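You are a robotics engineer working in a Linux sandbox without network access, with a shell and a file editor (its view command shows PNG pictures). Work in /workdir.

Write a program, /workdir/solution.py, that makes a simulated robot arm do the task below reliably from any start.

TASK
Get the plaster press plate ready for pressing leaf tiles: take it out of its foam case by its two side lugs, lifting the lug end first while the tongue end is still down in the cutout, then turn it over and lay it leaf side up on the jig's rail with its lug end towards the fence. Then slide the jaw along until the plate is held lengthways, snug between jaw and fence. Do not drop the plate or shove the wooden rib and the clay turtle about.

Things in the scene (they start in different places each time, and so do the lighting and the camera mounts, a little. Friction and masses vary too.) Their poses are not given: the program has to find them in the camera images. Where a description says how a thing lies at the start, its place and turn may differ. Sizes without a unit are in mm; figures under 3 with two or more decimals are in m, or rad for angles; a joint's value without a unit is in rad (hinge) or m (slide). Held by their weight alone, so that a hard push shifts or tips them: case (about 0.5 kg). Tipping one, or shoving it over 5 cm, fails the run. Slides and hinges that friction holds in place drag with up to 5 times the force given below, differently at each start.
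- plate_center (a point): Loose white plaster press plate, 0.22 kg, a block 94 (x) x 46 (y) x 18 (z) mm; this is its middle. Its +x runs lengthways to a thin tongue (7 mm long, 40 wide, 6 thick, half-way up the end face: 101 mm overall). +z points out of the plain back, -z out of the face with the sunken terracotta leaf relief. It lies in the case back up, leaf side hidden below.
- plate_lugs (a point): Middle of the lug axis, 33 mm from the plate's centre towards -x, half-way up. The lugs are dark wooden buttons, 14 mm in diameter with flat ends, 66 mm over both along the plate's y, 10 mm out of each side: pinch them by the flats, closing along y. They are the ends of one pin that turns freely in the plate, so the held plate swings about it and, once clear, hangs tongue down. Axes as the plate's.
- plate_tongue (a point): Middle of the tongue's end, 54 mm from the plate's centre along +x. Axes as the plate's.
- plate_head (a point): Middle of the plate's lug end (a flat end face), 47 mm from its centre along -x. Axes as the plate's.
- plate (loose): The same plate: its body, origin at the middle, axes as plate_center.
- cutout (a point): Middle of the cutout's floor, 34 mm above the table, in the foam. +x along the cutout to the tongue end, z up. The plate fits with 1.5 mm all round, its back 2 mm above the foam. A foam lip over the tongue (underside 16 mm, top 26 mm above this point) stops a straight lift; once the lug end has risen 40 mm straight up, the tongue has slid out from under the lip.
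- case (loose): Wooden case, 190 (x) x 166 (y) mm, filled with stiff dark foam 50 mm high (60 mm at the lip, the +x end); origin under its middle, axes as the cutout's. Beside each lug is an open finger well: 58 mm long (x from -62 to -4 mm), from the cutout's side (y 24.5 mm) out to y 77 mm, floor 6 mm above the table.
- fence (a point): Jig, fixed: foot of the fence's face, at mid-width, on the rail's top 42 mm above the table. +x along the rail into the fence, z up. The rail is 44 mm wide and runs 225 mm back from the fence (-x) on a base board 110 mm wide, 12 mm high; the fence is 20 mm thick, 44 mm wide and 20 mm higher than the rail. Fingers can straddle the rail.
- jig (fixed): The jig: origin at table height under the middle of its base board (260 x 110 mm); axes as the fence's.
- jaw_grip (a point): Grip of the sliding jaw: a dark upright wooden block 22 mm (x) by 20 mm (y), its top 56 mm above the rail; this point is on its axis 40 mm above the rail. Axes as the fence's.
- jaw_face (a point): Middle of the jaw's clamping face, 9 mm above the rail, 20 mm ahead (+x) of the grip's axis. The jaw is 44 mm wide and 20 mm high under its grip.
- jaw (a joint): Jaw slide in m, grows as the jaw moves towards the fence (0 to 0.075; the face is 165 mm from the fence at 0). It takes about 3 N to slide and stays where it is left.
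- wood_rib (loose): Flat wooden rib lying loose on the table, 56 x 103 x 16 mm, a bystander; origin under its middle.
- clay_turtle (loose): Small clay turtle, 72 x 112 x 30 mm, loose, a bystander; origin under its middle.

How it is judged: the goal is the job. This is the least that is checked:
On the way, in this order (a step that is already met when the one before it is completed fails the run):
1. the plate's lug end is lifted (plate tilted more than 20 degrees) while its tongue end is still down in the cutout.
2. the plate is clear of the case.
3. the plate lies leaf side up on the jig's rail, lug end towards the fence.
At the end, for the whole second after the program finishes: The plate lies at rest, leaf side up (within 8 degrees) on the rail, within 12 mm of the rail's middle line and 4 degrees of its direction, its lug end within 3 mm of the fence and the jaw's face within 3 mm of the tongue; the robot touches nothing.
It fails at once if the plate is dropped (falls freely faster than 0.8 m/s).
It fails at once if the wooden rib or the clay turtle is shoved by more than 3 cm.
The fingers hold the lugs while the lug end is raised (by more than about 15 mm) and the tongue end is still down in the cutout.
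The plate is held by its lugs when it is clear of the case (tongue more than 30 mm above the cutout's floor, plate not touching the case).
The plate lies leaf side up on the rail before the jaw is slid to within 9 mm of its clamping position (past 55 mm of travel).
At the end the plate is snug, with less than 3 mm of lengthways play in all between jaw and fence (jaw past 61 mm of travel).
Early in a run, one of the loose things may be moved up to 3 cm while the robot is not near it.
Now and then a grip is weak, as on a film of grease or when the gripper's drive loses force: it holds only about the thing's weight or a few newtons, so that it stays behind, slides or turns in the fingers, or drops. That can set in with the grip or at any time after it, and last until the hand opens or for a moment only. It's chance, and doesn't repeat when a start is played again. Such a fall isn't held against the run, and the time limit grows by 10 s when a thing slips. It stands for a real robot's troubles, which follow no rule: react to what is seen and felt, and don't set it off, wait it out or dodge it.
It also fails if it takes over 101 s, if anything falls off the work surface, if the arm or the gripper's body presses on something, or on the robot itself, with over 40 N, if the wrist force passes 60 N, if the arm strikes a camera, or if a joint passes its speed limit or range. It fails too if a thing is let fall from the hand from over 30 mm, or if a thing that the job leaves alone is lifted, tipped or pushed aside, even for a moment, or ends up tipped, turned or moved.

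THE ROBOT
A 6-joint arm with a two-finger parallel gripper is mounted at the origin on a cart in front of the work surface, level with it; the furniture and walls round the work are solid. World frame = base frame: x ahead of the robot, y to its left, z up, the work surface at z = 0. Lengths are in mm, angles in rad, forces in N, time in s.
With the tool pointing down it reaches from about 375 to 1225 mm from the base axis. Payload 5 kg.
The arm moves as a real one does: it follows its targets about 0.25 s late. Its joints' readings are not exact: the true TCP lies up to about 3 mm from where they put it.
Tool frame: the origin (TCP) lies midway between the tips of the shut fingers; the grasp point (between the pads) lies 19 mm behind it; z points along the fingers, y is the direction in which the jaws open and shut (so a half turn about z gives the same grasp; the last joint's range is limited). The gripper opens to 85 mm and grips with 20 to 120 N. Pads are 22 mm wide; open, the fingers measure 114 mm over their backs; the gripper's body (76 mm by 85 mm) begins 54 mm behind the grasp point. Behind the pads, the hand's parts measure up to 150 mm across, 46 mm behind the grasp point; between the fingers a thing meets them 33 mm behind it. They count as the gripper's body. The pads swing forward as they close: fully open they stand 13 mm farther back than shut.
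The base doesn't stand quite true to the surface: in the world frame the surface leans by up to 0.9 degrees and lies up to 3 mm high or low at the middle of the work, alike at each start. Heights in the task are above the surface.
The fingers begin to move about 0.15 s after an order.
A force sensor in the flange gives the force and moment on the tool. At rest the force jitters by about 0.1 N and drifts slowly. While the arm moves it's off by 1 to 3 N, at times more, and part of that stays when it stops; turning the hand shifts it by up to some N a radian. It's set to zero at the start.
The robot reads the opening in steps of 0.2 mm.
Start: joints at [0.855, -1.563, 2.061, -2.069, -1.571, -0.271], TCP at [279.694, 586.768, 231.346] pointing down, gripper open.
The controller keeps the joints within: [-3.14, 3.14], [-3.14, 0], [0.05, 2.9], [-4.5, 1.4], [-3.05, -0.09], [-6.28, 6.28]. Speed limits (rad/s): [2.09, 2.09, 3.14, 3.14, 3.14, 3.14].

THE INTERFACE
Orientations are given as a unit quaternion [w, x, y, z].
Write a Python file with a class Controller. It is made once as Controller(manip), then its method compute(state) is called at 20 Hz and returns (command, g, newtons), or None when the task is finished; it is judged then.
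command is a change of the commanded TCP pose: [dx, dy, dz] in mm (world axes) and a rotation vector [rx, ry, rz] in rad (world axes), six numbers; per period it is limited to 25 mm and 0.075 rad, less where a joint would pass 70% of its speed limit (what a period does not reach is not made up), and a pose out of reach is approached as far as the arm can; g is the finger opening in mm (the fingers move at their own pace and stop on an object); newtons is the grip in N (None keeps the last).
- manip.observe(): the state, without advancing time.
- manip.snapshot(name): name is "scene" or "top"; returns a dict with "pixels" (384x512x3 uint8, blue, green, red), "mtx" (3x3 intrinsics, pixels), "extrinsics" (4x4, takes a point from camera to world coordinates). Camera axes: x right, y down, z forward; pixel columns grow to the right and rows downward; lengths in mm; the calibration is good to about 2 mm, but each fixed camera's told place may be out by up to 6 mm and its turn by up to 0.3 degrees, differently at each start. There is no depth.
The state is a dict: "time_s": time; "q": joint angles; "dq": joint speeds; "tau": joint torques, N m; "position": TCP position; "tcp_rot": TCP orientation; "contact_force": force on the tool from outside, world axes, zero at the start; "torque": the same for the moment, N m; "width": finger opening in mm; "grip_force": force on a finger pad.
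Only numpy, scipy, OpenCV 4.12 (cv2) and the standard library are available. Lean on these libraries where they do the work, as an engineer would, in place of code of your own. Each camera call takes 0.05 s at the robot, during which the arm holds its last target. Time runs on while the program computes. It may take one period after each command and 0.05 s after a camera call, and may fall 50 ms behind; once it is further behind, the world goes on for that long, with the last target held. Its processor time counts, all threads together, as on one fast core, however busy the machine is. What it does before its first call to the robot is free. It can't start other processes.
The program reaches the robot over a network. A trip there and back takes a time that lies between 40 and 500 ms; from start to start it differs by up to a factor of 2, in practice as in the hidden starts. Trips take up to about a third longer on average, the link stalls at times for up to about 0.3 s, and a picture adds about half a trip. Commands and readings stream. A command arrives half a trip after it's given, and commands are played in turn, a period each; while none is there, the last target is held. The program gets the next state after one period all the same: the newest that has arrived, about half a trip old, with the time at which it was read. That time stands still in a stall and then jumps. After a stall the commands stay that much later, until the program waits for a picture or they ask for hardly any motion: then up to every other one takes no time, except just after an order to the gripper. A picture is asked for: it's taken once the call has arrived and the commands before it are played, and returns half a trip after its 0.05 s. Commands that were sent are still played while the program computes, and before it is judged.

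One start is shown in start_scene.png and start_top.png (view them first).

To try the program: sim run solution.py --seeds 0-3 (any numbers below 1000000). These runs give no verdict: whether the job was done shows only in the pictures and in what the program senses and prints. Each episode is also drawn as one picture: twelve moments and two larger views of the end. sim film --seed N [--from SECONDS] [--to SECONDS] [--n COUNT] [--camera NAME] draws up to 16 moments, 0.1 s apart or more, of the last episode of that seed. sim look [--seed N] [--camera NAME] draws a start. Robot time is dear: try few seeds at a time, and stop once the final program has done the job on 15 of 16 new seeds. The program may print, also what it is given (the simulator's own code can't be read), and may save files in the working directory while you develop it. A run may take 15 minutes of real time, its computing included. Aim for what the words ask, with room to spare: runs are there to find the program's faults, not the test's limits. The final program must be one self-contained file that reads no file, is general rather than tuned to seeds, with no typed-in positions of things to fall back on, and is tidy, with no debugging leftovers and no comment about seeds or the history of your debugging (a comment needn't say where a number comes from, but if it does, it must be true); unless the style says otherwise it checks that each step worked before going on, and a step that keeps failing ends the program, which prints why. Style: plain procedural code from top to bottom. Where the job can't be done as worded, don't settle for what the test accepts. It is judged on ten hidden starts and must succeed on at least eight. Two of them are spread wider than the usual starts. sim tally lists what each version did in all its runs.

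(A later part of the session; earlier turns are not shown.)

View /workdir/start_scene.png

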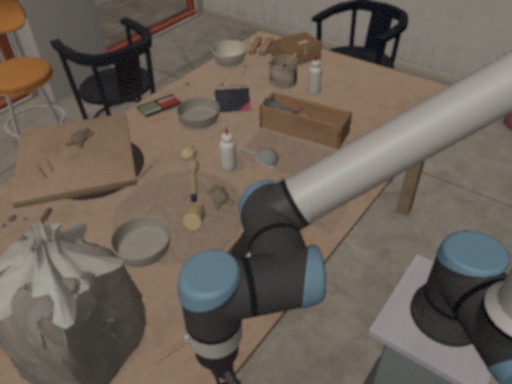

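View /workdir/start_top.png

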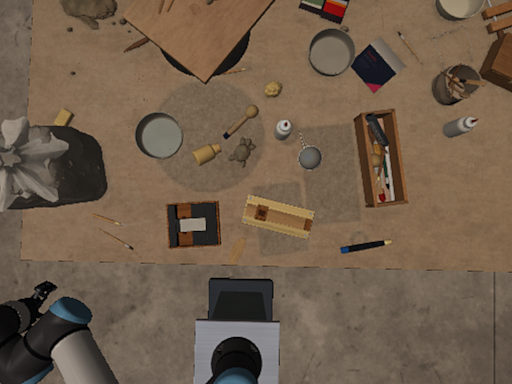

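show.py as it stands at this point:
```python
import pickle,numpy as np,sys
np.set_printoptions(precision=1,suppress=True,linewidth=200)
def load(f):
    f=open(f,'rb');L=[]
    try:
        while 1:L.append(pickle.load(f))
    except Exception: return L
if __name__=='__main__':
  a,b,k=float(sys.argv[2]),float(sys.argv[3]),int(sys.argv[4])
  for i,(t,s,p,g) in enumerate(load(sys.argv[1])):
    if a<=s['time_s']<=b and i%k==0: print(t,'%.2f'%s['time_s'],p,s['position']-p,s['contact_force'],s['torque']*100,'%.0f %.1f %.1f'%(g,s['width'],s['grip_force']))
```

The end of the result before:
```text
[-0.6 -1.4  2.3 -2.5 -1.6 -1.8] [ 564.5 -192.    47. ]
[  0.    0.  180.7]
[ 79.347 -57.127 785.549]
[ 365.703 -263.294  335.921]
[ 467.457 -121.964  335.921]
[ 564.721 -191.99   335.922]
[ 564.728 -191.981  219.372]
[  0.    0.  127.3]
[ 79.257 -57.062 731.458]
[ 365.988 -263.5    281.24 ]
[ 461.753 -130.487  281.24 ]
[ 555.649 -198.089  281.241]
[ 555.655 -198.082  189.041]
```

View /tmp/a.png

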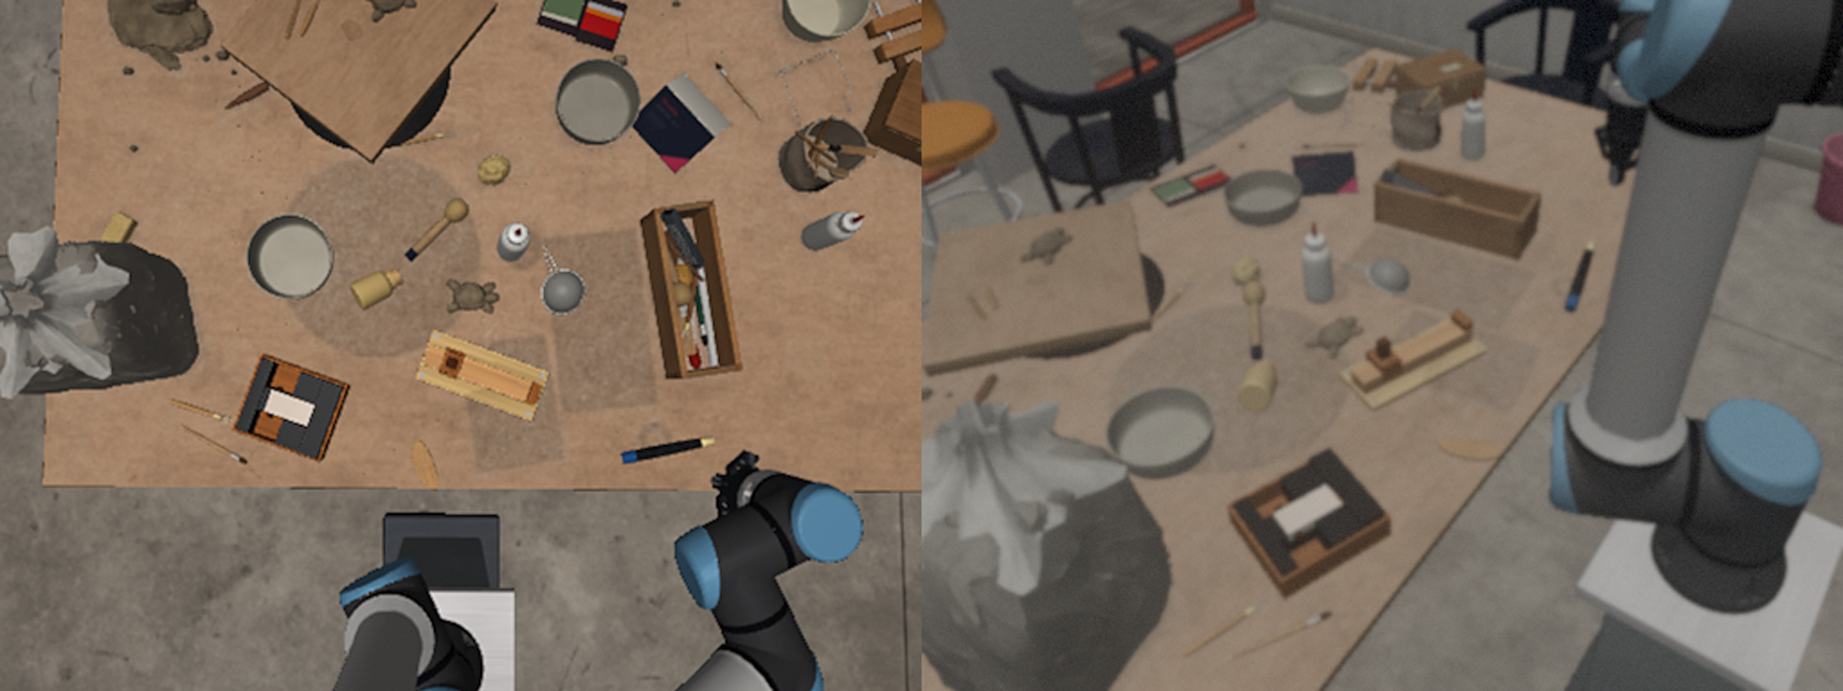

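```bash
cd /workdir; cat > solution.py <<'E'
"""Take the press plate out of its case, turn it over onto the jig's rail and clamp it.

Lengths are in mm, angles in rad, forces in N. The motion routines are generators that
yield one command per control period; do_job() at the bottom strings them together.
"""
from types import SimpleNamespace

import cv2
import numpy as np
from scipy.optimize import least_squares
from scipy.spatial.transform import Rotation
from scipy.special import ndtr

PERIOD = 0.05
UP = np.array([0.0, 0.0, 1.0])

# The things.
RAIL_TOP = 42.0
CUTOUT_FLOOR = 34.0
HALF_THICKNESS = 9.0
LUGS = np.array([-33.0, 0.0, 0.0])
LUG_SPAN = 66.0
LUG_TO_HEAD = 14.0
LUG_TO_TONGUE = 87.0
JAW_TO_FENCE = 165.0
JAW_CLAMPED = 64.0

# The hand.
OPEN = 85.0
GRIP = 50.0
PAD_DEPTH = 25.0
PAD_HALF_WIDTH = 11.0
CAP_HEIGHT = 345.0
TRAVEL_HEIGHT = 150.0
PARK = np.array([400.0, -470.0, 220.0])


class Failed(Exception):
    """A step cannot be done; the program ends."""


class Slipped(Exception):
    """The fingers no longer hold the lugs."""


# ---------------------------------------------------------------- geometry

def frame(x, y, z, yaw):
    pose = np.eye(4)
    pose[:3, :3] = Rotation.from_euler("z", yaw).as_matrix()
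    pose[:3, 3] = x, y, z
    return pose


def apply(pose, points):
    return np.asarray(points, float) @ pose[:3, :3].T + pose[:3, 3]


def project(shot, points):
    uvw = apply(np.linalg.inv(shot["extrinsics"]), points) @ shot["mtx"].T
    return uvw[..., :2] / uvw[..., 2:]


def unproject(shot, pixel, height):
    ray = shot["extrinsics"][:3, :3] @ np.linalg.solve(shot["mtx"], [*pixel, 1.0])
    eye = shot["extrinsics"][:3, 3]
    return eye + ray * (height - eye[2]) / ray[2]


# ---------------------------------------------------------------- vision
# A thing is modelled as boxes (material, x0, x1, y0, y1, z0, z1), painted in order.

CASE_BOXES = [
    ("wood", -95, 95, -83, 83, 0, 6),
    ("foam", -62, -4, -24.5, 24.5, 6, 34),
    ("foam", -89, -62, -77, 77, 6, 50),
    ("foam", -4, 89, -77, 77, 6, 50),
    ("lip", 51, 89, -77, 77, 50, 60),
    ("rim", -95, 95, -83, -77, 32, 36), ("rim", -95, 95, 77, 83, 32, 36),
    ("rim", -95, -89, -77, 77, 32, 36), ("rim", 89, 95, -77, 77, 32, 36)]
PLATE_BOXES = [("dark", -39, -27, -33, 33, -6, 6), ("plaster", -47, 47, -23, 23, -9, 9)]

# Rough colours (blue, green, red) relative to the table's, for the coarse search only.
COLOURS = dict(board=(1, 1.3, 1.15), screw=(1.7, 1.3, 1), rail=(0.9, 1.15, 1.2),
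               block=(0.35, 0.55, 0.8), dark=(0.2, 0.25, 0.4), wood=(0.35, 0.6, 0.85),
               rim=(0.35, 0.6, 0.85), foam=(0.6, 0.48, 0.36), lip=(0.6, 0.48, 0.36),
               plaster=(2.1, 1.7, 1.3))

# Corner numbers of a box's faces -x, +x, -y, +y, -z, +z.
FACES = np.array([[0, 1, 3, 2], [4, 6, 7, 5], [0, 4, 5, 1], [2, 3, 7, 6], [0, 2, 6, 4], [1, 5, 7, 3]])


def jig_boxes(jaw):
    """The jig with its jaw at the given travel; origin on the table under the fence's face."""
    face = jaw - JAW_TO_FENCE
    screws = [("screw", x - 4.5, x + 4.5, y - 4.5, y + 4.5, 12, 12.5) for x in (-218, 18) for y in (-43, 43)]
    return [("board", -230, 30, -55, 55, 0, 12), *screws,
            ("rail", -225, 20, -22, 22, 12, 42),
            ("block", 0, 20, -22, 22, 42, 62),
            ("block", face - 40, face, -28, 28, 42, 62),
            ("dark", face - 31, face - 9, -10, 10, 62, 98)]


def corners(box):
    return np.array([[x, y, z] for x in box[1:3] for y in box[3:5] for z in box[5:7]], float)


def render(shot, pixels, parts):
    """The share of each pixel that each (material, face) covers, with soft edges."""
    layers = {("table", 0): np.ones(len(pixels))}
    for pose, boxes in parts:
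        eye = apply(np.linalg.inv(pose), shot["extrinsics"][:3, 3])
        for box in boxes:
            uv = project(shot, apply(pose, corners(box)))
            shares = {}
            for k, face in enumerate(FACES):
                if (eye[k // 2] > box[1 + k]) != bool(k % 2):
                    continue
                quad = uv[face]
                edge = np.roll(quad, -1, 0) - quad
                normal = edge[:, ::-1] * [1, -1] / (np.linalg.norm(edge, axis=1, keepdims=True) + 1e-9)
                inside = ndtr((pixels @ normal.T - (quad * normal).sum(1)) / 0.7)
                shares[box[0], k] = (inside[:, :2] + inside[:, 2:] - 1).clip(0).prod(1)
            rest = 1 - sum(shares.values())
            layers = {key: share * rest for key, share in layers.items()}
            for key, share in shares.items():
                layers[key] = layers.get(key, 0) + share
    return layers


def fit(shot, model, guess):
    """Tune model(p), a list of (pose, boxes), to the picture; the colours are fitted along with it.

    Returns the parameters and the share of the picture's variance that they explain.
    """
    outline = np.vstack([project(shot, apply(pose, corners(b))) for pose, boxes in model(guess) for b in boxes])
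    mask = np.zeros(shot["pixels"].shape[:2], np.uint8)
    cv2.fillConvexPoly(mask, cv2.convexHull(np.round(outline).astype(np.int32)), 1)
    rows, cols = np.nonzero(cv2.dilate(mask, np.ones((7, 7), np.uint8)))
    pixels = np.c_[cols, rows].astype(float)
    seen = cv2.GaussianBlur(shot["pixels"].astype(float), (0, 0), 0.6)[rows, cols]

    def residual(step):
        shares = np.column_stack(list(render(shot, pixels, model(guess + step)).values()))
        colours = np.linalg.solve(shares.T @ shares + 0.01 * np.eye(shares.shape[1]), shares.T @ seen)
        return (shares @ colours - seen).ravel()

    result = least_squares(residual, np.zeros(len(guess)), x_scale="jac", loss="soft_l1", f_scale=8,
                           max_nfev=20, ftol=1e-4)
    return guess + result.x, 1 - np.mean(result.fun ** 2) / seen.var(0).mean()


def search(shot, boxes):
    """Rough (x, y, yaw) of a model anywhere within reach, by template matching in a plan view."""
    step, half = 5.0, 32
    xs, ys = np.arange(150, 1200, step), np.arange(-850, 850, step)
    x, y = np.meshgrid(xs, ys, indexing="ij")
    uv = project(shot, np.stack([x, y, np.full_like(x, RAIL_TOP)], -1)).astype(np.float32)
    plan = cv2.remap(shot["pixels"], uv, None, cv2.INTER_LINEAR, borderMode=cv2.BORDER_REPLICATE).astype(np.float32)
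    plan = np.sqrt(plan / np.median(plan.reshape(-1, 3), axis=0))
    middle = corners(boxes[0]).mean(0) * [1, 1, 0]
    matches = []
    for yaw in np.radians(np.arange(0, 360, 8)):
        turn = frame(0, 0, 0, yaw)
        template = np.ones((2 * half + 1, 2 * half + 1, 3), np.float32)
        for box in boxes:
            top = apply(turn, corners(box)[FACES[5]] - middle)[:, 1::-1] / step + half
            cv2.fillConvexPoly(template, np.round(top * 16).astype(np.int32), COLOURS[box[0]], shift=4)
        template = np.sqrt(cv2.GaussianBlur(template, (0, 0), 0.8))
        _, score, _, (col, row) = cv2.minMaxLoc(cv2.matchTemplate(plan, template, cv2.TM_CCOEFF_NORMED))
        origin = [xs[row + half], ys[col + half], 0] - apply(turn, middle)
        matches.append((score, origin[0], origin[1], yaw))
    return np.array(max(matches)[1:])


def find_jig(shot):
    """The jig's pose and the jaw's travel."""
    p, quality = fit(shot, lambda p: [(frame(p[0], p[1], 0, p[2]), jig_boxes(p[3]))],
                     np.r_[search(shot, jig_boxes(10)), 10])
    print("jig", p, quality)
    if quality < 0.7:
        raise Failed("the jig is not to be seen")
    return frame(p[0], p[1], 0, p[2]), p[3]


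def find_case(shot):
    """The poses of the case and of the plate in its cutout."""
    def model(p):
        case = frame(p[0], p[1], 0, p[2])
        return [(case, CASE_BOXES), (case @ frame(p[3], p[4], CUTOUT_FLOOR + HALF_THICKNESS, p[5]), PLATE_BOXES)]

    p, quality = fit(shot, model, np.r_[search(shot, CASE_BOXES + PLATE_BOXES), 0, 0, 0])
    print("case", p, quality)
    if quality < 0.85:
        raise Failed("the case with the plate is not to be seen")
    return [pose for pose, _ in model(p)]


def find_cap(shot, expected):
    """Where the picture puts the round blue cap on top of the wrist."""
    blue, _, red = cv2.split(shot["pixels"].astype(np.float32))
    blueness = cv2.resize((blue - red) / (blue + red + 40), None, fx=4, fy=4, interpolation=cv2.INTER_LINEAR)
    col, row = np.round(project(shot, expected) * 4 + 1.5).astype(int)
    level = np.median(blueness[row - 20:row + 20, col - 20:col + 20])
    contours, _ = cv2.findContours((blueness > level / 2).astype(np.uint8), cv2.RETR_EXTERNAL, cv2.CHAIN_APPROX_NONE)
    rim = max(contours, key=lambda c: cv2.pointPolygonTest(c, (float(col), float(row)), True))
    centre, axes, _ = cv2.fitEllipse(rim)
    seen = unproject(shot, (np.array(centre) - 1.5) / 4, expected[2])
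    print("cap", level, axes, expected - seen)
    if min(axes) < 0.9 * max(axes) or np.linalg.norm(seen - expected) > 25:
        raise Failed("the wrist's cap is not to be seen")
    return seen


def picture(robot, camera):
    """A snapshot, its camera moved by the correction found so far."""
    shot = dict(robot.manip.snapshot(camera))
    shot["extrinsics"] = frame(*robot.camera_shift[camera], 0) @ shot["extrinsics"]
    return shot


# ---------------------------------------------------------------- motion

def step(robot, position, rotation=None):
    """Command one period's motion; raises Slipped if the lugs have left the fingers."""
    if robot.holding and abs(robot.state["width"] - LUG_SPAN) > 4:
        robot.holding = False
        raise Slipped
    rotation = robot.rotation if rotation is None else rotation
    command = np.r_[position - robot.position, (rotation * robot.rotation.inv()).as_rotvec()]
    robot.position, robot.rotation = np.array(position, float), rotation
    yield command


def wait(robot, seconds):
    for _ in range(round(seconds / PERIOD)):
        yield from step(robot, robot.position)


def ease(seconds):
    """Progress from 0 to 1, one value per period, starting and ending at rest."""
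    return (1 - np.cos(np.linspace(0, np.pi, int(seconds / PERIOD) + 2)[1:])) / 2


def move(robot, goal, rotation=None, speed=250.0):
    start, start_rotation = robot.position, robot.rotation
    turn = np.zeros(3) if rotation is None else (rotation * start_rotation.inv()).as_rotvec()
    for u in ease(max(np.linalg.norm(goal - start) / speed, np.linalg.norm(turn) / 0.8, 0.4)):
        yield from step(robot, start + u * (goal - start), Rotation.from_rotvec(u * turn) * start_rotation)


def settle(robot, tolerance=0.5):
    """Wait for the arm to catch up with its target."""
    for _ in range(40):
        if np.linalg.norm(robot.state["position"] - robot.position) < tolerance:
            return
        yield from wait(robot, PERIOD)


def mean_force(robot):
    readings = []
    for _ in range(5):
        yield from wait(robot, PERIOD)
        readings.append(robot.state["contact_force"])
    return np.mean(readings, axis=0)


def creep(robot, direction, reach, limit, rest, speed=2.0, lead=1.2):
    """Inch along until the force against the motion passes `limit`; returns where that was, or None.

    The target never runs more than `lead` ahead of the last reading, which bounds the force
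    however late the readings are.
    """
    start = robot.position
    for _ in range(int(3 * reach / speed / PERIOD)):
        if (rest - robot.state["contact_force"]) @ direction > limit:
            return start + direction * ((robot.state["position"] - start) @ direction)
        if (robot.state["position"] - start) @ direction > reach:
            break
        room = lead - (robot.position - robot.state["position"]) @ direction
        yield from step(robot, robot.position + direction * np.clip(room, 0, speed * PERIOD))
    return None


def set_fingers(robot, width):
    """Order an opening and wait until the fingers are there or have stopped on something."""
    robot.width = width
    for _ in range(50):
        yield from wait(robot, PERIOD)
        if abs(robot.state["width"] - width) < 3 or (robot.state["width"] > width and robot.state["grip_force"] > GRIP / 2):
            return


def hand_down(robot, closing):
    """The nearer of the two downward hand orientations that close along a horizontal direction."""
    y = closing * [1, 1, 0] / np.linalg.norm(closing[:2])
    if y @ robot.rotation.apply([0, 1, 0]) < 0:
        y = -y
    return Rotation.from_matrix(np.column_stack([np.cross(y, -UP), y, -UP]))


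def at_height(point, z):
    return np.array([point[0], point[1], z])


# ---------------------------------------------------------------- the steps of the job

def correct_top_camera(robot, shot):
    """Stand the wrist straight under the top camera and shift the camera so that it agrees with the arm."""
    yield from move(robot, at_height(shot["extrinsics"][:3, 3], TRAVEL_HEIGHT))
    yield from settle(robot, 0.2)
    cap = robot.position + CAP_HEIGHT * UP
    robot.camera_shift["top"] = cap - find_cap(picture(robot, "top"), cap)


def stand_by(robot, point):
    """Go close to a point, on the base's side of it, where the arm hides nothing from the top camera."""
    radius = max(np.hypot(*point[:2]) - 170, 400)
    bearing = np.arctan2(point[1], point[0]) + 0.1
    yield from move(robot, np.array([radius * np.cos(bearing), radius * np.sin(bearing), TRAVEL_HEIGHT]))
    yield from settle(robot, 10)


def pinch_lugs(robot, plate):
    lugs = apply(plate, LUGS)
    yield from move(robot, at_height(lugs, 110), hand_down(robot, plate[:3, 1]))
    yield from settle(robot, 3)
    yield from move(robot, lugs - PAD_DEPTH * UP, speed=70)
    yield from settle(robot)
    robot.width = LUG_SPAN + 4
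    yield from wait(robot, 0.3)
    for robot.width in np.arange(LUG_SPAN + 4, LUG_SPAN - 4, -1):
        yield from wait(robot, PERIOD)
    yield from set_fingers(robot, 0)
    robot.holding = True


def lift_plate(robot):
    yield from move(robot, robot.position + (LUG_TO_TONGUE - HALF_THICKNESS) * UP, speed=38)
    yield from move(robot, at_height(robot.position, 115 + LUG_TO_TONGUE - PAD_DEPTH), speed=90)


def lay_plate(robot, jig, jaw):
    along = jig[:3, 0]
    end = -LUG_TO_HEAD - 10
    start = max(end - 97, jaw - JAW_TO_FENCE + 22)
    above = apply(jig, [start, 0, RAIL_TOP + LUG_TO_TONGUE - PAD_DEPTH + 5])
    yield from move(robot, at_height(above, robot.position[2]), hand_down(robot, jig[:3, 1]), speed=180)
    yield from move(robot, above, speed=70)
    yield from settle(robot)
    rest = yield from mean_force(robot)
    upright = yield from creep(robot, -UP, 25, 2.5, rest)
    if upright is None:
        raise Failed("the tongue does not meet the rail")
    print("tongue", upright - above)
    yield from step(robot, upright)
    yield from wait(robot, 0.2)
    for u in ease(2.5):
        tilt = u * np.radians(88)
        height = max(87 * np.cos(tilt) + 3 * np.sin(tilt), 80 * np.cos(tilt) + 9 * np.sin(tilt))
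        run = min(92 * np.sin(tilt) + 5 * min(tilt / 0.1, 1), end - start)
        yield from step(robot, upright + run * along + (height - LUG_TO_TONGUE) * UP)
    yield from settle(robot)
    rest = yield from mean_force(robot)
    flat = yield from creep(robot, -UP, 12, 2.5, rest)
    print("flat", flat - upright)
    yield from step(robot, flat)
    robot.holding = False
    yield from set_fingers(robot, OPEN)
    yield from move(robot, at_height(robot.position, TRAVEL_HEIGHT), speed=150)


def close_jaw(robot, jig, jaw):
    along = jig[:3, 0]

    def pushing_at(travel):
        return apply(jig, [travel - JAW_TO_FENCE - 31 - PAD_HALF_WIDTH, 0, RAIL_TOP + 34])

    robot.width = 0
    yield from move(robot, at_height(pushing_at(jaw - 14), TRAVEL_HEIGHT), hand_down(robot, jig[:3, 1]))
    yield from settle(robot, 5)
    yield from move(robot, pushing_at(jaw - 14), speed=90)
    yield from settle(robot, 1)
    rest = yield from mean_force(robot)
    yield from move(robot, pushing_at(JAW_CLAMPED - 9), speed=25)
    yield from settle(robot, 2)
    stop = yield from creep(robot, along, 20, 22, rest, speed=3.5, lead=2.5)
    print("stop", (stop - pushing_at(0)) @ along)
    yield from move(robot, stop - 12 * along, speed=60)
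    yield from move(robot, at_height(robot.position, TRAVEL_HEIGHT))


def do_job(robot):
    first = picture(robot, "top")
    jig, jaw = find_jig(first)
    case, plate = find_case(first)
    yield from correct_top_camera(robot, first)
    jig = frame(*robot.camera_shift["top"], 0) @ jig
    yield from stand_by(robot, case[:3, 3])
    case, plate = find_case(picture(robot, "top"))
    try:
        yield from pinch_lugs(robot, plate)
        yield from lift_plate(robot)
        yield from lay_plate(robot, jig, jaw)
        yield from close_jaw(robot, jig, jaw)
    except Slipped:
        print("slipped", robot.state["time_s"])
        yield from wait(robot, 1)
        yield from move(robot, at_height(robot.position, 200))
    yield from move(robot, PARK)
    yield from settle(robot, 5)
    picture(robot, "top"), picture(robot, "scene")


class Controller:
    def __init__(self, manip):
        state = manip.observe()
        self.robot = SimpleNamespace(
            manip=manip, state=state, position=np.array(state["position"], float),
            rotation=Rotation.from_quat(state["tcp_rot"], scalar_first=True), width=OPEN, holding=False,
            camera_shift=dict(top=np.zeros(3), scene=np.zeros(3)))
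        self.job = do_job(self.robot)

    def compute(self, state):
        self.robot.state = state
        try:
            return next(self.job), float(self.robot.width), GRIP
        except StopIteration:
            return None
        except Failed as reason:
            print("Giving up:", reason)
            return None
E
cat > mkdev.sh <<'E'
#!/bin/bash
# dev.py = solution.py + logging of states and pictures
cat solution.py > dev.py
cat >> dev.py <<'P'

import pickle as _pk
np.set_printoptions(precision=2, suppress=True, linewidth=200)
class _M:
    def __init__(s, m): s.m = m; s.f = None; s.n = 0
    def observe(s): return s.m.observe()
    def snapshot(s, name):
        shot = s.m.snapshot(name)
        if s.f is None:
            s.id = '%d' % (abs(shot['extrinsics'][:3, 3].sum()) * 1000 % 100000); print('LOG', s.id)
            s.f = open('/workdir/data/log_%s.pkl' % s.id, 'wb')
        _pk.dump(dict(shot), open('/workdir/data/pic_%s_%02d_%s.pkl' % (s.id, s.n, name), 'wb')); s.n += 1
        return shot
_C = Controller
class Controller(_C):
    def __init__(s, m):
        s.w = _M(m); super().__init__(s.w)
    def compute(s, st):
        r = super().compute(st)
        g = s.job; names = []
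        while g is not None and g.gi_frame is not None:
            names.append(g.gi_code.co_name); g = g.gi_yieldfrom
        if s.w.f:
            _pk.dump(('/'.join(n for n in names[1:] if n not in ('step', 'wait')), dict(st), s.robot.position.copy(), s.robot.width), s.w.f); s.w.f.flush()
        return r
P
E
chmod +x mkdev.sh; ./mkdev.sh; sim run dev.py --seeds 0
```

```text
seed 0: ran (45.73 s, 3.48 s of it while the program computed)
  peaks (forces smoothed over 0.04 s; joint_speed as a share of its limit): {'wrist_N': 31.83, 'joint_speed': 0.35}
  printed:
    LOG 76315
    jig [ 567.97 -182.62    4.36   17.17] 0.8952309766748195
    case [534.14 306.26   4.37   1.61   1.04   0.01] 0.9798291131750705
    cap 0.2446807 (143.94528198242188, 149.5021209716797) [-0.64 -0.38  0.  ]
    case [533.51 305.87   4.37   1.61   1.03   0.01] 0.979603425614596
    tongue [ 0.   0.  -1.7]
    flat [-33.32 -91.04 -77.42]
    stop 63.15559939572211
seed 0 drawn, picture: /workdir/pics/film_11_0.png
1 run
```

View /workdir/pics/film_11_0.png

```bash
cd /workdir; python3 show.py data/log_76315.pkl 10 43 4
```

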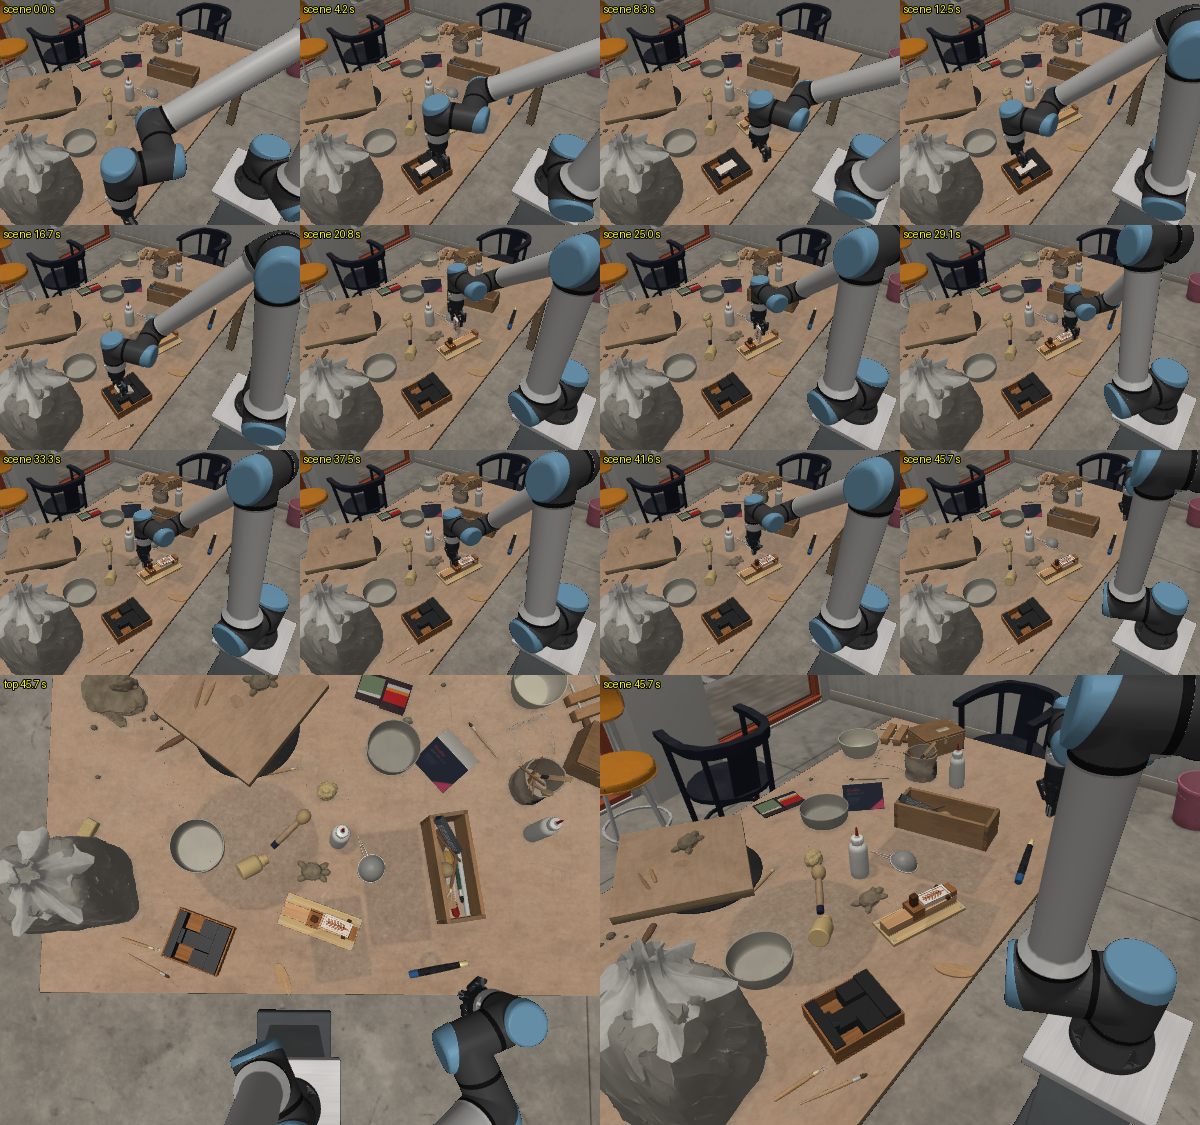

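```text
pinch_lugs/move 10.42 [398.8 274.3 142.1] [-36.2 -15.1   7.9] [-0.4 -0.3  0.2] [-1.2  1.1  0.4] 85 85.0 0.0
pinch_lugs/move 10.62 [462.2 300.7 128.2] [-98.3 -40.9  21.5] [-0.7 -0.6  0.5] [-4.7 11.9  0.5] 85 85.0 0.0
pinch_lugs/move 10.80 [521.1 325.2 115.2] [-142.7  -59.5   31.7] [-1.1 -0.9  0.1] [-1.4  1.5  0.2] 85 85.0 0.0
pinch_lugs/move 11.02 [544.9 335.1 110. ] [-127.8  -53.5   29.5] [-1.  -0.9  0.5] [-4.  14.  -0.6] 85 85.0 0.0
pinch_lugs/settle 11.22 [544.9 335.1 110. ] [-71.6 -30.5  18.3] [-1.9  1.1 -2. ] [-0.7 -1.   0.9] 85 85.0 0.0
pinch_lugs/settle 11.42 [544.9 335.1 110. ] [-24.9 -10.9   7.2] [ 0.3 -0.7 -1.6] [  8.6 -14.5  -0.4] 85 85.0 0.0
pinch_lugs/settle 11.61 [544.9 335.1 110. ] [-6.4 -2.9  2. ] [-1.2  0.2  0. ] [ 4.4 -3.2  0.8] 85 85.0 0.0
pinch_lugs/move 11.82 [544.9 335.1 108.8] [-1.3 -0.6  1.6] [-0.7  0.1 -0.5] [ 1.7 -0.3 -0.7] 85 85.0 0.0
pinch_lugs/move 11.94 [544.9 335.1  99.2] [-0.5 -0.2 10.9] [-0.4  0.5 -0.3] [ 1.5  1.8 -0.2] 85 85.0 0.0
pinch_lugs/move 12.22 [544.9 335.1  82.2] [-0.  -0.  27.5] [-1.   0.6 -0.2] [ 1.1  2.4 -0.7] 85 85.0 0.0
pinch_lugs/move 12.41 [544.9 335.1  61.3] [ 0.1  0.  45.2] [-1.6  0.6 -0.3] [2.1 4.  0.4] 85 85.0 0.0
pinch_lugs/move 12.60 [544.9 335.1  41. ] [ 0.1  0.1 55.8] [-0.4  0.9  0.7] [ 2.5  2.6 -0.3] 85 85.0 0.0
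pinch_lugs/move 12.82 [544.9 335.1  25.6] [ 0.2  0.1 52.4] [-0.7  0.   0.2] [-0.2  3.   0.1] 85 85.0 0.0
pinch_lugs/move 13.00 [544.9 335.1  18.3] [ 0.2  0.1 42.1] [-0.5  0.   0.3] [ 3.2  2.7 -1. ] 85 85.0 0.0
pinch_lugs/settle 13.22 [544.9 335.1  18. ] [ 0.1  0.  21.3] [-1.1 -0.3 -0.2] [ 1.5  2.1 -0. ] 85 85.0 0.0
pinch_lugs/settle 13.42 [544.9 335.1  18. ] [ 0.  -0.   8.3] [-1.1  1.  -0.1] [3.7 5.3 0.1] 85 85.0 0.0
pinch_lugs/settle 13.62 [544.9 335.1  18. ] [-0.  -0.   2.1] [-0.8  0.2 -0.4] [1.  2.8 0.1] 85 85.0 0.0
pinch_lugs/settle 13.78 [544.9 335.1  18. ] [-0.  -0.   0.6] [-0.6  0.1 -0.1] [ 0.5  0.3 -0.4] 85 85.0 0.0
pinch_lugs 14.02 [544.9 335.1  18. ] [-0.   0.   0.1] [-0.9  0.4  0.3] [2.5 2.8 0.6] 70 85.0 0.0
pinch_lugs 14.20 [544.9 335.1  18. ] [-0.  0.  0.] [-0.8  0.6  0.1] [1.6 4.3 0.3] 69 85.0 0.0
pinch_lugs 14.42 [544.9 335.1  18. ] [-0.  0.  0.] [-3.9  2.   3.5] [ 50.9 103.5  -3.6] 65 71.8 2.2
pinch_lugs/set_fingers 14.59 [544.9 335.1  18. ] [-0.1  0.  -0. ] [-2.5  1.1  1.2] [19.  46.7 -0.6] 0 70.1 0.8
pinch_lugs/set_fingers 14.82 [544.9 335.1  18. ] [-0.1  0.1 -0. ] [-2.4  1.1  2.3] [12.5 38.5 -4.7] 0 66.4 2.2
lift_plate/move 15.03 [544.9 335.1  19. ] [ 0.3  0.1 -0.5] [-5.4 -0.7 12. ] [-20.9 133.9  -9.1] 0 64.8 51.8
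lift_plate/move 15.22 [544.9 335.1  23.2] [ 0.3  0.1 -4.8] [-5.2 -0.5 11.7] [-19.1 132.2  -7.5] 0 64.8 51.9
lift_plate/move 15.42 [544.9 335.1  30.5] [  0.3   0.1 -11.9] [-2.8  0.5  5.5] [15.  50.7 -7.8] 0 64.6 53.5
lift_plate/move 15.62 [544.9 335.1  40.1] [ -0.1   0.  -19.9] [ 0.6  1.7 -1.9] [ 32.6 -13.3   3.7] 0 64.6 55.3
lift_plate/move 15.82 [544.9 335.1  51.2] [ -0.1   0.  -26.3] [-0.8  1.6 -2.1] [34.6 -8.4  3.1] 0 64.6 55.3
lift_plate/move 16.00 [544.9 335.1  62.8] [ -0.1   0.  -31.5] [-0.9  0.5 -1.6] [5.1 3.9 3.1] 0 64.6 55.3
lift_plate/move 16.18 [544.9 335.1  73.9] [ -0.1  -0.  -34.5] [-0.9  0.  -1.8] [-3.6  3.5  1.5] 0 64.6 55.3
lift_plate/move 16.40 [544.9 335.1  83.5] [ -0.1  -0.  -32. ] [-1.7 -0.5 -2. ] [-2.4  7.  -0. ] 0 64.6 55.3
lift_plate/move 16.62 [544.9 335.1  90.8] [ -0.   -0.  -26.5] [-1.4  0.4 -2.2] [-1.4  6.8  0.5] 0 64.6 55.3
lift_plate/move 16.75 [544.9 335.1  95. ] [ -0.   -0.  -23.9] [-1.3  0.5 -1.9] [-0.5  6.4 -0.1] 0 64.6 55.3
lift_plate/move 17.00 [544.9 335.1  96.6] [ -0.1  -0.  -13.5] [-0.9 -0.3 -1.7] [-2.8  3.4  0.2] 0 64.6 55.3
lift_plate/move 17.23 [544.9 335.1 109.1] [ -0.1  -0.  -18.4] [-1.  -0.2 -2.2] [0.2 8.2 0.6] 0 64.6 55.4
lift_plate/move 17.41 [544.9 335.1 133.2] [ -0.1  -0.  -39. ] [-0.7 -0.3 -2.6] [-2.6  4.7 -0.5] 0 64.6 55.4
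lift_plate/move 17.57 [544.9 335.1 158.7] [ -0.2  -0.1 -61. ] [-1.4  0.5 -3.8] [0.9 2.4 1. ] 0 64.6 55.5
lift_plate/move 17.80 [544.9 335.1 174.8] [ -0.1  -0.  -62.9] [-0.7  0.5 -2.3] [ 1.3  2.6 -0.6] 0 64.6 55.5
lay_plate/move 17.98 [545.2 333.3 177. ] [ -0.3   1.9 -46. ] [-1.8  0.8 -2.3] [0.9 2.7 0.5] 0 64.6 55.5
lay_plate/move 18.20 [547.5 318.4 177. ] [ -2.5  16.8 -21.2] [-1.6 -0.8 -2.8] [-0.9  3.9  0.7] 0 64.6 55.5
lay_plate/move 18.38 [552.1 289.8 177. ] [-7.  45.4 -7.6] [-0.8  0.8 -1. ] [ 3.9  3.  -0. ] 0 64.6 55.5
lay_plate/move 18.61 [558.5 249.5 177. ] [-12.9  81.1  -1.5] [-1.5  1.2 -2.6] [8.7 3.8 0.2] 0 64.6 55.5
lay_plate/move 18.78 [566.2 200.6 177. ] [-18.7 118.2  -0.5] [-0.9  1.5 -1.5] [12.   4.  -0.3] 0 64.6 55.5
lay_plate/move 19.02 [574.7 146.7 177. ] [-22.2 141.5  -0.2] [-0.8  0.1 -2.7] [9.3 3.4 1. ] 0 64.6 55.5
lay_plate/move 19.19 [583.4  91.7 177. ] [-25.3 162.9  -0.1] [-2.1  1.2 -1.7] [9.5 6.4 0.7] 0 64.6 55.5
lay_plate/move 19.40 [591.6  39.8 177. ] [-25.4 166.1  -0.1] [-1.2 -0.  -3.6] [ 5.7  4.4 -0.5] 0 64.6 55.5
lay_plate/move 19.62 [598.8  -5.2 177. ] [-22.9 152.1  -0.1] [-1.   1.4 -2.3] [3.8 2.1 0.2] 0 64.6 55.5
lay_plate/move 19.82 [604.3 -39.9 177. ] [-20.2 135.3  -0.1] [-1.6 -0.4 -1.6] [-0.8  2.7 -0.5] 0 64.6 55.5
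lay_plate/move 19.99 [607.7 -61.9 177. ] [-16.6 112.4  -0.2] [-0.1  0.3 -2. ] [ 0.2  2.  -0.1] 0 64.6 55.5
lay_plate/move 20.23 [608.9 -69.4 177. ] [-9.9 67.6 -0.2] [-1.8  0.1 -2.5] [-4.7  2.   0.3] 0 64.6 55.5
lay_plate/move 20.41 [608.9 -69.4 170.5] [-5.1 35.8  6.3] [-1.   0.5 -2.5] [-6.9  1.2  0.2] 0 64.6 55.5
lay_plate/move 20.62 [608.9 -69.4 153.5] [-1.8 12.3 23.3] [-0.2 -0.1 -2.7] [-8.3  0.8  0.8] 0 64.6 55.5
lay_plate/move 20.82 [608.9 -69.4 132.5] [-0.5  3.1 43.4] [-1.2  0.  -1.7] [-2.4  3.7  0.7] 0 64.6 55.5
lay_plate/move 21.02 [608.9 -69.4 115.5] [-0.1  0.7 53. ] [-1.   0.6 -1.5] [ 2.5  2.2 -0.2] 0 64.6 55.5
lay_plate/move 21.23 [608.9 -69.4 109. ] [ 0.   0.1 43. ] [ 0.2 -0.1 -1.4] [ 2.5  3.7 -0.5] 0 64.6 55.5
lay_plate/settle 21.43 [608.9 -69.4 109. ] [ 0.   0.  23.9] [-0.3  1.3 -2.6] [ 4.4  0.9 -1.8] 0 64.6 55.5
lay_plate/settle 21.60 [608.9 -69.4 109. ] [-0.1  0.  10.1] [-0.4  0.3 -2.3] [1.6 2.3 0.8] 0 64.6 55.5
lay_plate/settle 21.77 [608.9 -69.4 109. ] [-0.2  0.1  3.2] [-0.2  1.2 -1.8] [ 2.7  2.6 -0.3] 0 64.6 55.5
lay_plate/mean_force 22.02 [608.9 -69.4 109. ] [-0.2  0.1  0.3] [-0.9  0.5 -1.8] [2.5 5.  0.2] 0 64.6 55.5
lay_plate/mean_force 22.15 [608.9 -69.4 109. ] [-0.2  0.1  0. ] [-1.2  0.6 -2. ] [ 3.   3.4 -0.2] 0 64.6 55.5
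lay_plate/creep 22.43 [608.9 -69.4 108.6] [-0.1  0.1  0.3] [-0.6  0.6 -1.7] [ 2.5  3.4 -0.7] 0 64.6 55.5
lay_plate/creep 22.61 [608.9 -69.4 108.2] [-0.1  0.1  0.6] [-1.2  0.6 -1.9] [1.5 3.9 0.3] 0 64.6 55.5
lay_plate/creep 22.82 [608.9 -69.4 107.8] [-0.1  0.1  0.8] [-0.7  1.2 -2.3] [3.1 2.3 0.4] 0 64.6 55.5
lay_plate/creep 23.01 [608.9 -69.4 107.4] [-0.1  0.1  0.9] [-1.   0.7 -1.6] [ 0.9  1.5 -1.4] 0 64.6 55.5
lay_plate/creep 23.19 [608.9 -69.4 107. ] [-0.2  0.1  1. ] [-1.   0.2 -1.8] [2.2 3.6 0.3] 0 64.6 55.5
lay_plate/creep 23.42 [608.9 -69.4 106.6] [-0.1  0.1  1. ] [-1.1  0.5 -1.9] [2.1 1.8 0.2] 0 64.6 55.5
lay_plate 23.62 [608.9 -69.4 107.3] [-0.  0.  0.] [-1.3  0.3  1.4] [11.5 25.6  0.5] 0 64.6 55.7
lay_plate 23.81 [608.9 -69.4 107.3] [ 0.2 -0.1 -0.1] [-3.2  1.2  6.9] [35.7 79.3 -0.4] 0 64.6 56.2
lay_plate 24.02 [607.8 -72.5 107.3] [ 1.4  3.  -0.2] [-3.2  1.5  6.7] [36.3 85.3 -0.2] 0 64.6 56.3
lay_plate 24.06 [604.5 -81.5 107.2] [ 4.7 12.1 -0. ] [-2.8  1.   5.3] [32.  70.5 -0.1] 0 64.6 56.1
lay_plate 24.38 [600.9 -91.3 106.2] [ 7.9 21.5  1.2] [-1.1  0.   1. ] [11.6 20.2  0.5] 0 64.6 55.7
lay_plate 24.62 [ 596.6 -103.2  103.2] [11.8 32.3  4.1] [-1.1  1.4  0.9] [18.1 22.   0.1] 0 64.6 55.7
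lay_plate 24.79 [ 591.7 -116.4   97.6] [15.  41.2  9.7] [-1.7  0.8 -0.3] [15.1 17.8 -0.1] 0 64.6 55.6
lay_plate 25.00 [ 586.9 -129.5   88.9] [16.6 45.5 17.8] [-0.8  0.3 -1.8] [ 6.9  1.2 -0.2] 0 64.6 55.5
lay_plate 25.21 [ 582.7 -141.    77.9] [16.8 46.1 27.1] [-0.7  0.5 -1. ] [9.1 4.3 0.2] 0 64.6 55.5
lay_plate 25.42 [ 579.5 -149.7   66.8] [15.4 42.1 34.1] [-0.6  1.3 -1.2] [10.1  4.  -0. ] 0 64.6 55.5
lay_plate 25.62 [ 577.4 -155.5   55.5] [12.6 34.3 38.4] [-1.3  0.2 -1. ] [9.2 7.3 0.3] 0 64.6 55.5
lay_plate 25.78 [ 576.2 -158.7   45.4] [10.2 27.6 41.2] [-0.8  1.1 -1. ] [7.9 5.4 1.3] 0 64.6 55.5
lay_plate 26.02 [ 575.8 -160.    37.7] [ 6.  16.2 36.1] [-1.5  0.6 -0.8] [ 5.1 14.9  1.6] 0 64.6 55.5
lay_plate 26.21 [ 575.6 -160.4   33.1] [ 3.5  9.5 30.4] [-1.5 -0.3 -1.8] [-1.3 14.4  3.8] 0 64.6 55.5
lay_plate/settle 26.43 [ 575.6 -160.4   32.1] [ 1.5  4.2 19.8] [-0.9 -0.7 -1. ] [-6.2 13.   1.8] 0 64.6 55.5
lay_plate/settle 26.62 [ 575.6 -160.4   32.1] [ 0.6  1.7 11.1] [-1.4  0.  -1.6] [-5.6  8.2  0.9] 0 64.6 55.5
lay_plate/settle 26.81 [ 575.6 -160.4   32.1] [0.1 0.6 4.7] [-1.  -0.4 -1.3] [-5.4  5.   0.7] 0 64.6 55.5
lay_plate/settle 26.92 [ 575.6 -160.4   32.1] [-0.   0.3  2.4] [-1.   0.  -1.5] [-4.7  7.1  0.2] 0 64.6 55.5
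lay_plate/mean_force 27.23 [ 575.6 -160.4   32.1] [-0.1  0.1  0.2] [-1.   0.5 -1.3] [-2.5  8.1  0.8] 0 64.6 55.5
lay_plate/creep 27.40 [ 575.6 -160.4   32. ] [-0.1  0.   0.1] [-0.5  0.1 -1.4] [-0.9  7.   0.2] 0 64.6 55.5
lay_plate/creep 27.57 [ 575.6 -160.4   31.6] [-0.1  0.   0.4] [-0.6  0.4 -1.3] [-3.6  8.6  1.5] 0 64.6 55.5
lay_plate/creep 27.82 [ 575.6 -160.4   31.2] [-0.1  0.   0.8] [-0.8  0.3 -1.3] [-2.   8.1  2.1] 0 64.6 55.5
lay_plate/creep 28.02 [ 575.6 -160.4   30.8] [-0.1  0.   1. ] [-0.9  0.5 -1.4] [-3.3  7.7 -0.6] 0 64.6 55.5
lay_plate/creep 28.14 [ 575.6 -160.4   30.4] [-0.1  0.   1.2] [-0.8  0.6 -1.4] [-2.6  8.3  1.9] 0 64.6 55.5
lay_plate/creep 28.42 [ 575.6 -160.4   30. ] [-0.1  0.   1. ] [-1.1  0.5 -0.7] [-3.6  6.5  0.9] 0 64.6 55.5
lay_plate/creep 28.42 [ 575.6 -160.4   29.8] [-0.1  0.   1.2] [-1.1  0.5 -0.7] [-3.6  6.5  0.9] 0 64.6 55.5
lay_plate/creep 28.82 [ 575.6 -160.4   29.4] [-0.1  0.   0.9] [-1.   0.5 -1.3] [-3.4  6.3 -0.2] 0 64.6 55.5
lay_plate/creep 28.94 [ 575.6 -160.4   29. ] [-0.1  0.   1.2] [-0.4  0.4 -0.8] [-2.8  6.5 -0.2] 0 64.6 55.5
lay_plate/set_fingers 29.20 [ 575.6 -160.4   29.9] [-0.  -0.  -0.1] [-2.9  1.3  5.6] [37.7 76.9  3.6] 85 64.6 56.1
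lay_plate/set_fingers 29.39 [ 575.6 -160.4   29.9] [ 0.2 -0.1 -0.2] [-4.3  2.4 11. ] [ 59.8 111.2   6.8] 85 64.6 56.6
lay_plate/set_fingers 29.60 [ 575.6 -160.4   29.9] [ 0.3 -0.2 -0.1] [-0.9  0.3 -0.6] [1.4 7.8 1.5] 85 65.1 28.9
lay_plate/move 29.82 [ 575.6 -160.4   33.9] [ 0.  -0.  -4.1] [-0.4  0.6 -0.2] [ 0.7  1.8 -0.6] 85 85.0 0.0
lay_plate/move 30.02 [ 575.6 -160.4   63.2] [ -0.    0.  -33.3] [-0.6  0.6 -0.4] [2.  2.1 0.2] 85 85.0 0.0
lay_plate/move 30.15 [ 575.6 -160.4  106.4] [ -0.    0.  -76.4] [-0.7  0.3 -0.3] [ 3.5  0.8 -0.2] 85 85.0 0.0
lay_plate/move 30.38 [ 575.6 -160.4  141. ] [  -0.1    0.1 -101.1] [-0.5  0.9 -1.8] [ 3.6  4.8 -1. ] 85 85.0 0.0
close_jaw/move 30.57 [ 576.3 -158.6  150. ] [ -0.6  -1.9 -92.6] [-0.6 -0.7 -1.3] [0.9 3.1 0.2] 0 85.0 0.0
close_jaw/move 30.82 [ 591.1 -118.2  150. ] [-15.  -42.5 -54.5] [-0.8  0.4  0. ] [-0.6  3.8  0.8] 0 85.0 0.0
close_jaw/move 30.98 [616.1 -49.9 150. ] [ -39.7 -110.9  -27.2] [-0.6  0.3  1. ] [-0.2  0.4  0.7] 0 85.0 0.0
close_jaw/move 31.22 [634.7   1.1 150. ] [ -57.4 -158.1   -5.7] [-0.7 -1.1  0.1] [-14.5   8.    0.3] 0 77.3 0.0
close_jaw/settle 31.43 [637.4   8.4 150. ] [ -48.2 -134.    -1.2] [-1.9 -2.1  0.2] [-15.6   9.    0.7] 0 47.3 0.0
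close_jaw/settle 31.58 [637.4   8.4 150. ] [-31.4 -90.5  -0.3] [-1.7  0.1 -0.4] [-0.6  3.3  1. ] 0 22.4 0.0
close_jaw/settle 31.82 [637.4   8.4 150. ] [ -9.3 -29.3   0.1] [0.8 2.1 0.2] [21.2 -5.5  0.8] 0 0.0 0.0
close_jaw/settle 32.01 [637.4   8.4 150. ] [-2.4 -7.7  0. ] [-1.1  1.3  0.4] [11.2  1.2  0.4] 0 0.0 0.0
close_jaw/move 32.21 [637.4   8.4 144.5] [-0.5 -1.7  5.5] [-0.9  0.3  0. ] [3.3 4.  0.7] 0 0.0 0.0
close_jaw/move 32.39 [637.4   8.4 123.1] [-0.1 -0.4 26.9] [-0.9  0.7  0.2] [3.1 2.7 0.4] 0 0.0 0.0
close_jaw/move 32.58 [637.4   8.4  96.5] [ 0.  -0.1 52.5] [-0.8 -0.   0.5] [ 1.1  1.7 -0.4] 0 0.0 0.0
close_jaw/move 32.80 [637.4   8.4  78.5] [ 0.2 -0.1 58.5] [-0.9  0.2  0.4] [1.4 4.  0.1] 0 0.0 0.0
close_jaw/settle 33.02 [637.4   8.4  76. ] [ 0.2 -0.1 39.2] [-1.2  0.2 -0.2] [ 1.7  2.5 -0.3] 0 0.0 0.0
close_jaw/settle 33.18 [637.4   8.4  76. ] [ 0.2 -0.1 21.7] [0.2 0.6 1. ] [1.7 2.2 0.7] 0 0.0 0.0
close_jaw/settle 33.37 [637.4   8.4  76. ] [ 0.  -0.   7.4] [-0.6 -0.1  0.2] [ 4.   1.1 -0. ] 0 0.0 0.0
close_jaw/settle 33.61 [637.4   8.4  76. ] [-0.   0.   1.2] [-0.5  0.3 -0. ] [ 0.5  2.1 -0.1] 0 0.0 0.0
close_jaw/mean_force 33.82 [637.4   8.4  76. ] [-0.   0.   0.2] [-0.5  0.4  0.1] [2.6 2.  0.1] 0 0.0 0.0
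close_jaw/move 33.99 [637.2   7.8  76. ] [0.2 0.6 0.1] [-0.6  0.1 -0. ] [1.6 3.1 1.8] 0 0.0 0.0
close_jaw/move 34.22 [636.2   5.1  76. ] [1.2 3.3 0. ] [-1.   0.3  0.1] [2.  2.8 0.5] 0 0.0 0.0
close_jaw/move 34.39 [634.6   0.6  76. ] [2.8 7.6 0. ] [-0.8  0.2  0.2] [ 2.7  2.8 -0.7] 0 0.0 0.0
close_jaw/move 34.58 [632.4  -5.4  76. ] [ 4.6 12.5  0. ] [-0.7  0.   0.4] [ 2.9  3.3 -0.7] 0 0.0 0.0
close_jaw/move 34.80 [629.8 -12.3  76. ] [ 6.3 17.1  0. ] [-0.8  0.7  0.1] [3.4 2.9 0.3] 0 0.0 0.0
close_jaw/move 35.02 [627.2 -19.6  76. ] [ 7.5 20.5  0. ] [-0.6  0.9 -0.7] [ 4.   4.4 -0.9] 0 0.0 0.0
close_jaw/move 35.22 [624.6 -26.5  76. ] [ 8.1 22.2  0. ] [1.9 9.8 3.3] [273.6 -88.6   0. ] 0 0.0 5.7
close_jaw/move 35.42 [622.4 -32.5  76. ] [ 8.1 21.9  0.1] [ 3.7 11.1  0.6] [ 315.3 -117.5   -0.5] 0 0.0 6.2
close_jaw/move 35.62 [620.8 -37.   76. ] [ 7.3 19.7  0.2] [ 3.5 12.1  1.4] [ 315.5 -114.7   -0.6] 0 0.0 6.2
close_jaw/move 35.82 [619.8 -39.7  76. ] [ 5.8 15.5  0.2] [ 2.7 12.   2. ] [ 313.8 -108.8    0.8] 0 0.0 6.1
close_jaw/settle 35.99 [619.6 -40.3  76. ] [ 4.1 10.7  0.2] [ 3.5 11.8  3.3] [ 314.9 -109.5   -1. ] 0 0.0 6.1
close_jaw/settle 36.23 [619.6 -40.3  76. ] [2.  5.  0.2] [ 4.  12.2  2.9] [ 312.3 -112.4   -0. ] 0 0.0 6.1
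close_jaw/settle 36.42 [619.6 -40.3  76. ] [1.  2.1 0.3] [ 2.7 11.8  3.2] [ 307.6 -107.3    0.4] 0 0.0 6.1
close_jaw/creep 36.62 [619.3 -40.9  76. ] [0.8 1.6 0.3] [ 3.  12.   3.3] [ 306.8 -108.8   -0.7] 0 0.0 6.0
close_jaw/creep 36.83 [619.1 -41.6  76. ] [0.9 2.  0.3] [ 3.5 12.1  3.7] [ 306.  -108.5   -0.2] 0 0.0 6.0
close_jaw/creep 37.02 [618.9 -42.2  76. ] [1.  2.3 0.3] [ 3.8 12.8  3.4] [ 324.4 -116.7   -1.5] 0 0.0 6.4
close_jaw/creep 37.17 [618.7 -42.6  76. ] [1.1 2.3 0.3] [ 3.7 12.5  3.8] [ 324.  -116.6    0.5] 0 0.0 6.4
close_jaw/creep 37.40 [618.5 -43.2  76. ] [1.  2.2 0.3] [ 4.  12.1  4. ] [ 322.5 -117.     0.4] 0 0.0 6.4
close_jaw/creep 37.60 [618.3 -43.8  76. ] [1.1 2.3 0.3] [ 3.7 12.1  3.5] [ 323.6 -118.7    0.1] 0 0.0 6.4
close_jaw/creep 37.82 [618.1 -44.4  76. ] [1.1 2.3 0.3] [ 3.7 12.1  4. ] [ 323.6 -117.2   -0.1] 0 0.0 6.4
close_jaw/creep 38.01 [617.9 -45.   76. ] [1.1 2.3 0.3] [ 3.7 12.4  3.9] [ 323.3 -117.5    0.7] 0 0.0 6.4
close_jaw/creep 38.20 [617.7 -45.5  76. ] [1.1 2.3 0.3] [ 3.9 11.9  4.4] [ 323.3 -117.4    1.2] 0 0.0 6.4
close_jaw/creep 38.41 [617.4 -46.2  76. ] [1.1 2.3 0.3] [ 4.4 11.8  4.2] [ 322.9 -119.1   -0.9] 0 0.0 6.4
close_jaw/creep 38.62 [617.2 -46.8  76. ] [1.1 2.3 0.3] [ 3.9 12.   3.7] [ 324.5 -117.3    0.6] 0 0.0 6.4
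close_jaw/creep 38.81 [617.  -47.4  76. ] [1.1 2.3 0.3] [ 3.9 12.4  3.9] [ 323.5 -117.4   -0.4] 0 0.0 6.4
close_jaw/creep 38.98 [616.9 -47.7  76. ] [1.  2.1 0.3] [ 4.3 13.   4.1] [ 325.2 -118.1   -0.9] 0 0.0 6.4
close_jaw/creep 39.21 [616.6 -48.4  76. ] [1.  2.1 0.3] [ 3.5 13.   4.3] [ 325.7 -115.1    0.3] 0 0.0 6.4
close_jaw/creep 39.38 [616.4 -49.   76. ] [1.1 2.3 0.3] [ 3.5 13.2  4.5] [ 327.7 -115.2   -1.1] 0 0.0 6.4
close_jaw/creep 39.58 [616.2 -49.5  76. ] [1.1 2.3 0.3] [ 3.6 13.   4.5] [ 327.3 -115.4   -0.9] 0 0.0 6.4
close_jaw/creep 39.81 [616. -50.  76.] [1.1 2.3 0.3] [ 4.9 16.2  5. ] [ 420.9 -148.7    0.2] 0 0.0 8.2
close_jaw/move 40.02 [616.1 -49.8  76. ] [0.9 1.8 0.4] [ 7.3 22.9  5.2] [ 599.2 -217.8   -1.2] 0 0.0 11.6
close_jaw/move 40.17 [618.9 -42.2  76. ] [-1.9 -5.9  0.4] [ 9.3 27.2  5.7] [ 713.6 -263.5    0.9] 0 0.0 13.9
close_jaw/move 40.37 [620.9 -36.7  76. ] [ -4.  -11.6   0.4] [10.7 30.5  5.9] [ 810.8 -303.3    3. ] 0 0.0 15.8
close_jaw/move 40.61 [620.9 -36.7 106.6] [ -3.6 -10.  -30.4] [-0.6  0.6 -0.6] [-0.1  3.2 -1.1] 0 0.0 0.0
close_jaw/move 40.81 [620.9 -36.7 147.8] [ -1.6  -4.3 -71.8] [-0.7  0.5 -0.4] [ 4.8  2.8 -0.6] 0 0.0 0.0
move 40.99 [617.9 -42.6 151. ] [  2.4   4.8 -69. ] [-1.  -0.2 -1.4] [3.  3.6 0.6] 0 0.0 0.0
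move 41.22 [604.6 -68.6 155.2] [ 16.7  31.5 -38. ] [-1.   0.1  0.6] [0.8 0.7 0.6] 0 0.0 0.0
move 41.39 [ 582.2 -112.6  162.3] [ 38.9  74.8 -22.6] [-0.3  0.9  0.6] [7.  0.8 1.1] 0 0.0 0.0
move 41.58 [ 552.7 -170.4  171.6] [ 63.6 124.1 -22.7] [-0.5  0.8 -0. ] [11.5 -2.1  0.4] 0 0.0 0.0
move 41.82 [ 519.1 -236.3  182.3] [ 80.6 156.8 -25.7] [-1.   0.7 -0.7] [12.7 -2.7 -1.1] 0 0.0 0.0
move 41.98 [ 484.7 -303.9  193.2] [ 96.7 187.1 -30.3] [-0.2 -0.1 -0.8] [ 6.4  0.1 -0.6] 0 0.0 0.0
move 42.19 [ 452.7 -366.5  203.3] [ 99.3 190.5 -30.8] [ 0.9  1.1 -0.3] [ 7.8 -0.8  0.2] 0 0.0 0.0
move 42.42 [ 426.5 -418.1  211.6] [ 89.2 169.3 -27.5] [-0.9  0.4 -0.4] [ 3.3  1.4 -0.2] 0 0.0 0.0
move 42.59 [ 408.4 -453.5  217.3] [ 78.2 147.5 -24. ] [-0.5 -0.2 -0.6] [-2.2  2.6 -0.3] 0 0.0 0.0
move 42.80 [ 400.3 -469.3  219.9] [ 53.9 100.6 -16.4] [-0.5  0.4  0.3] [-0.5  7.5  0.1] 0 0.0 0.0
```

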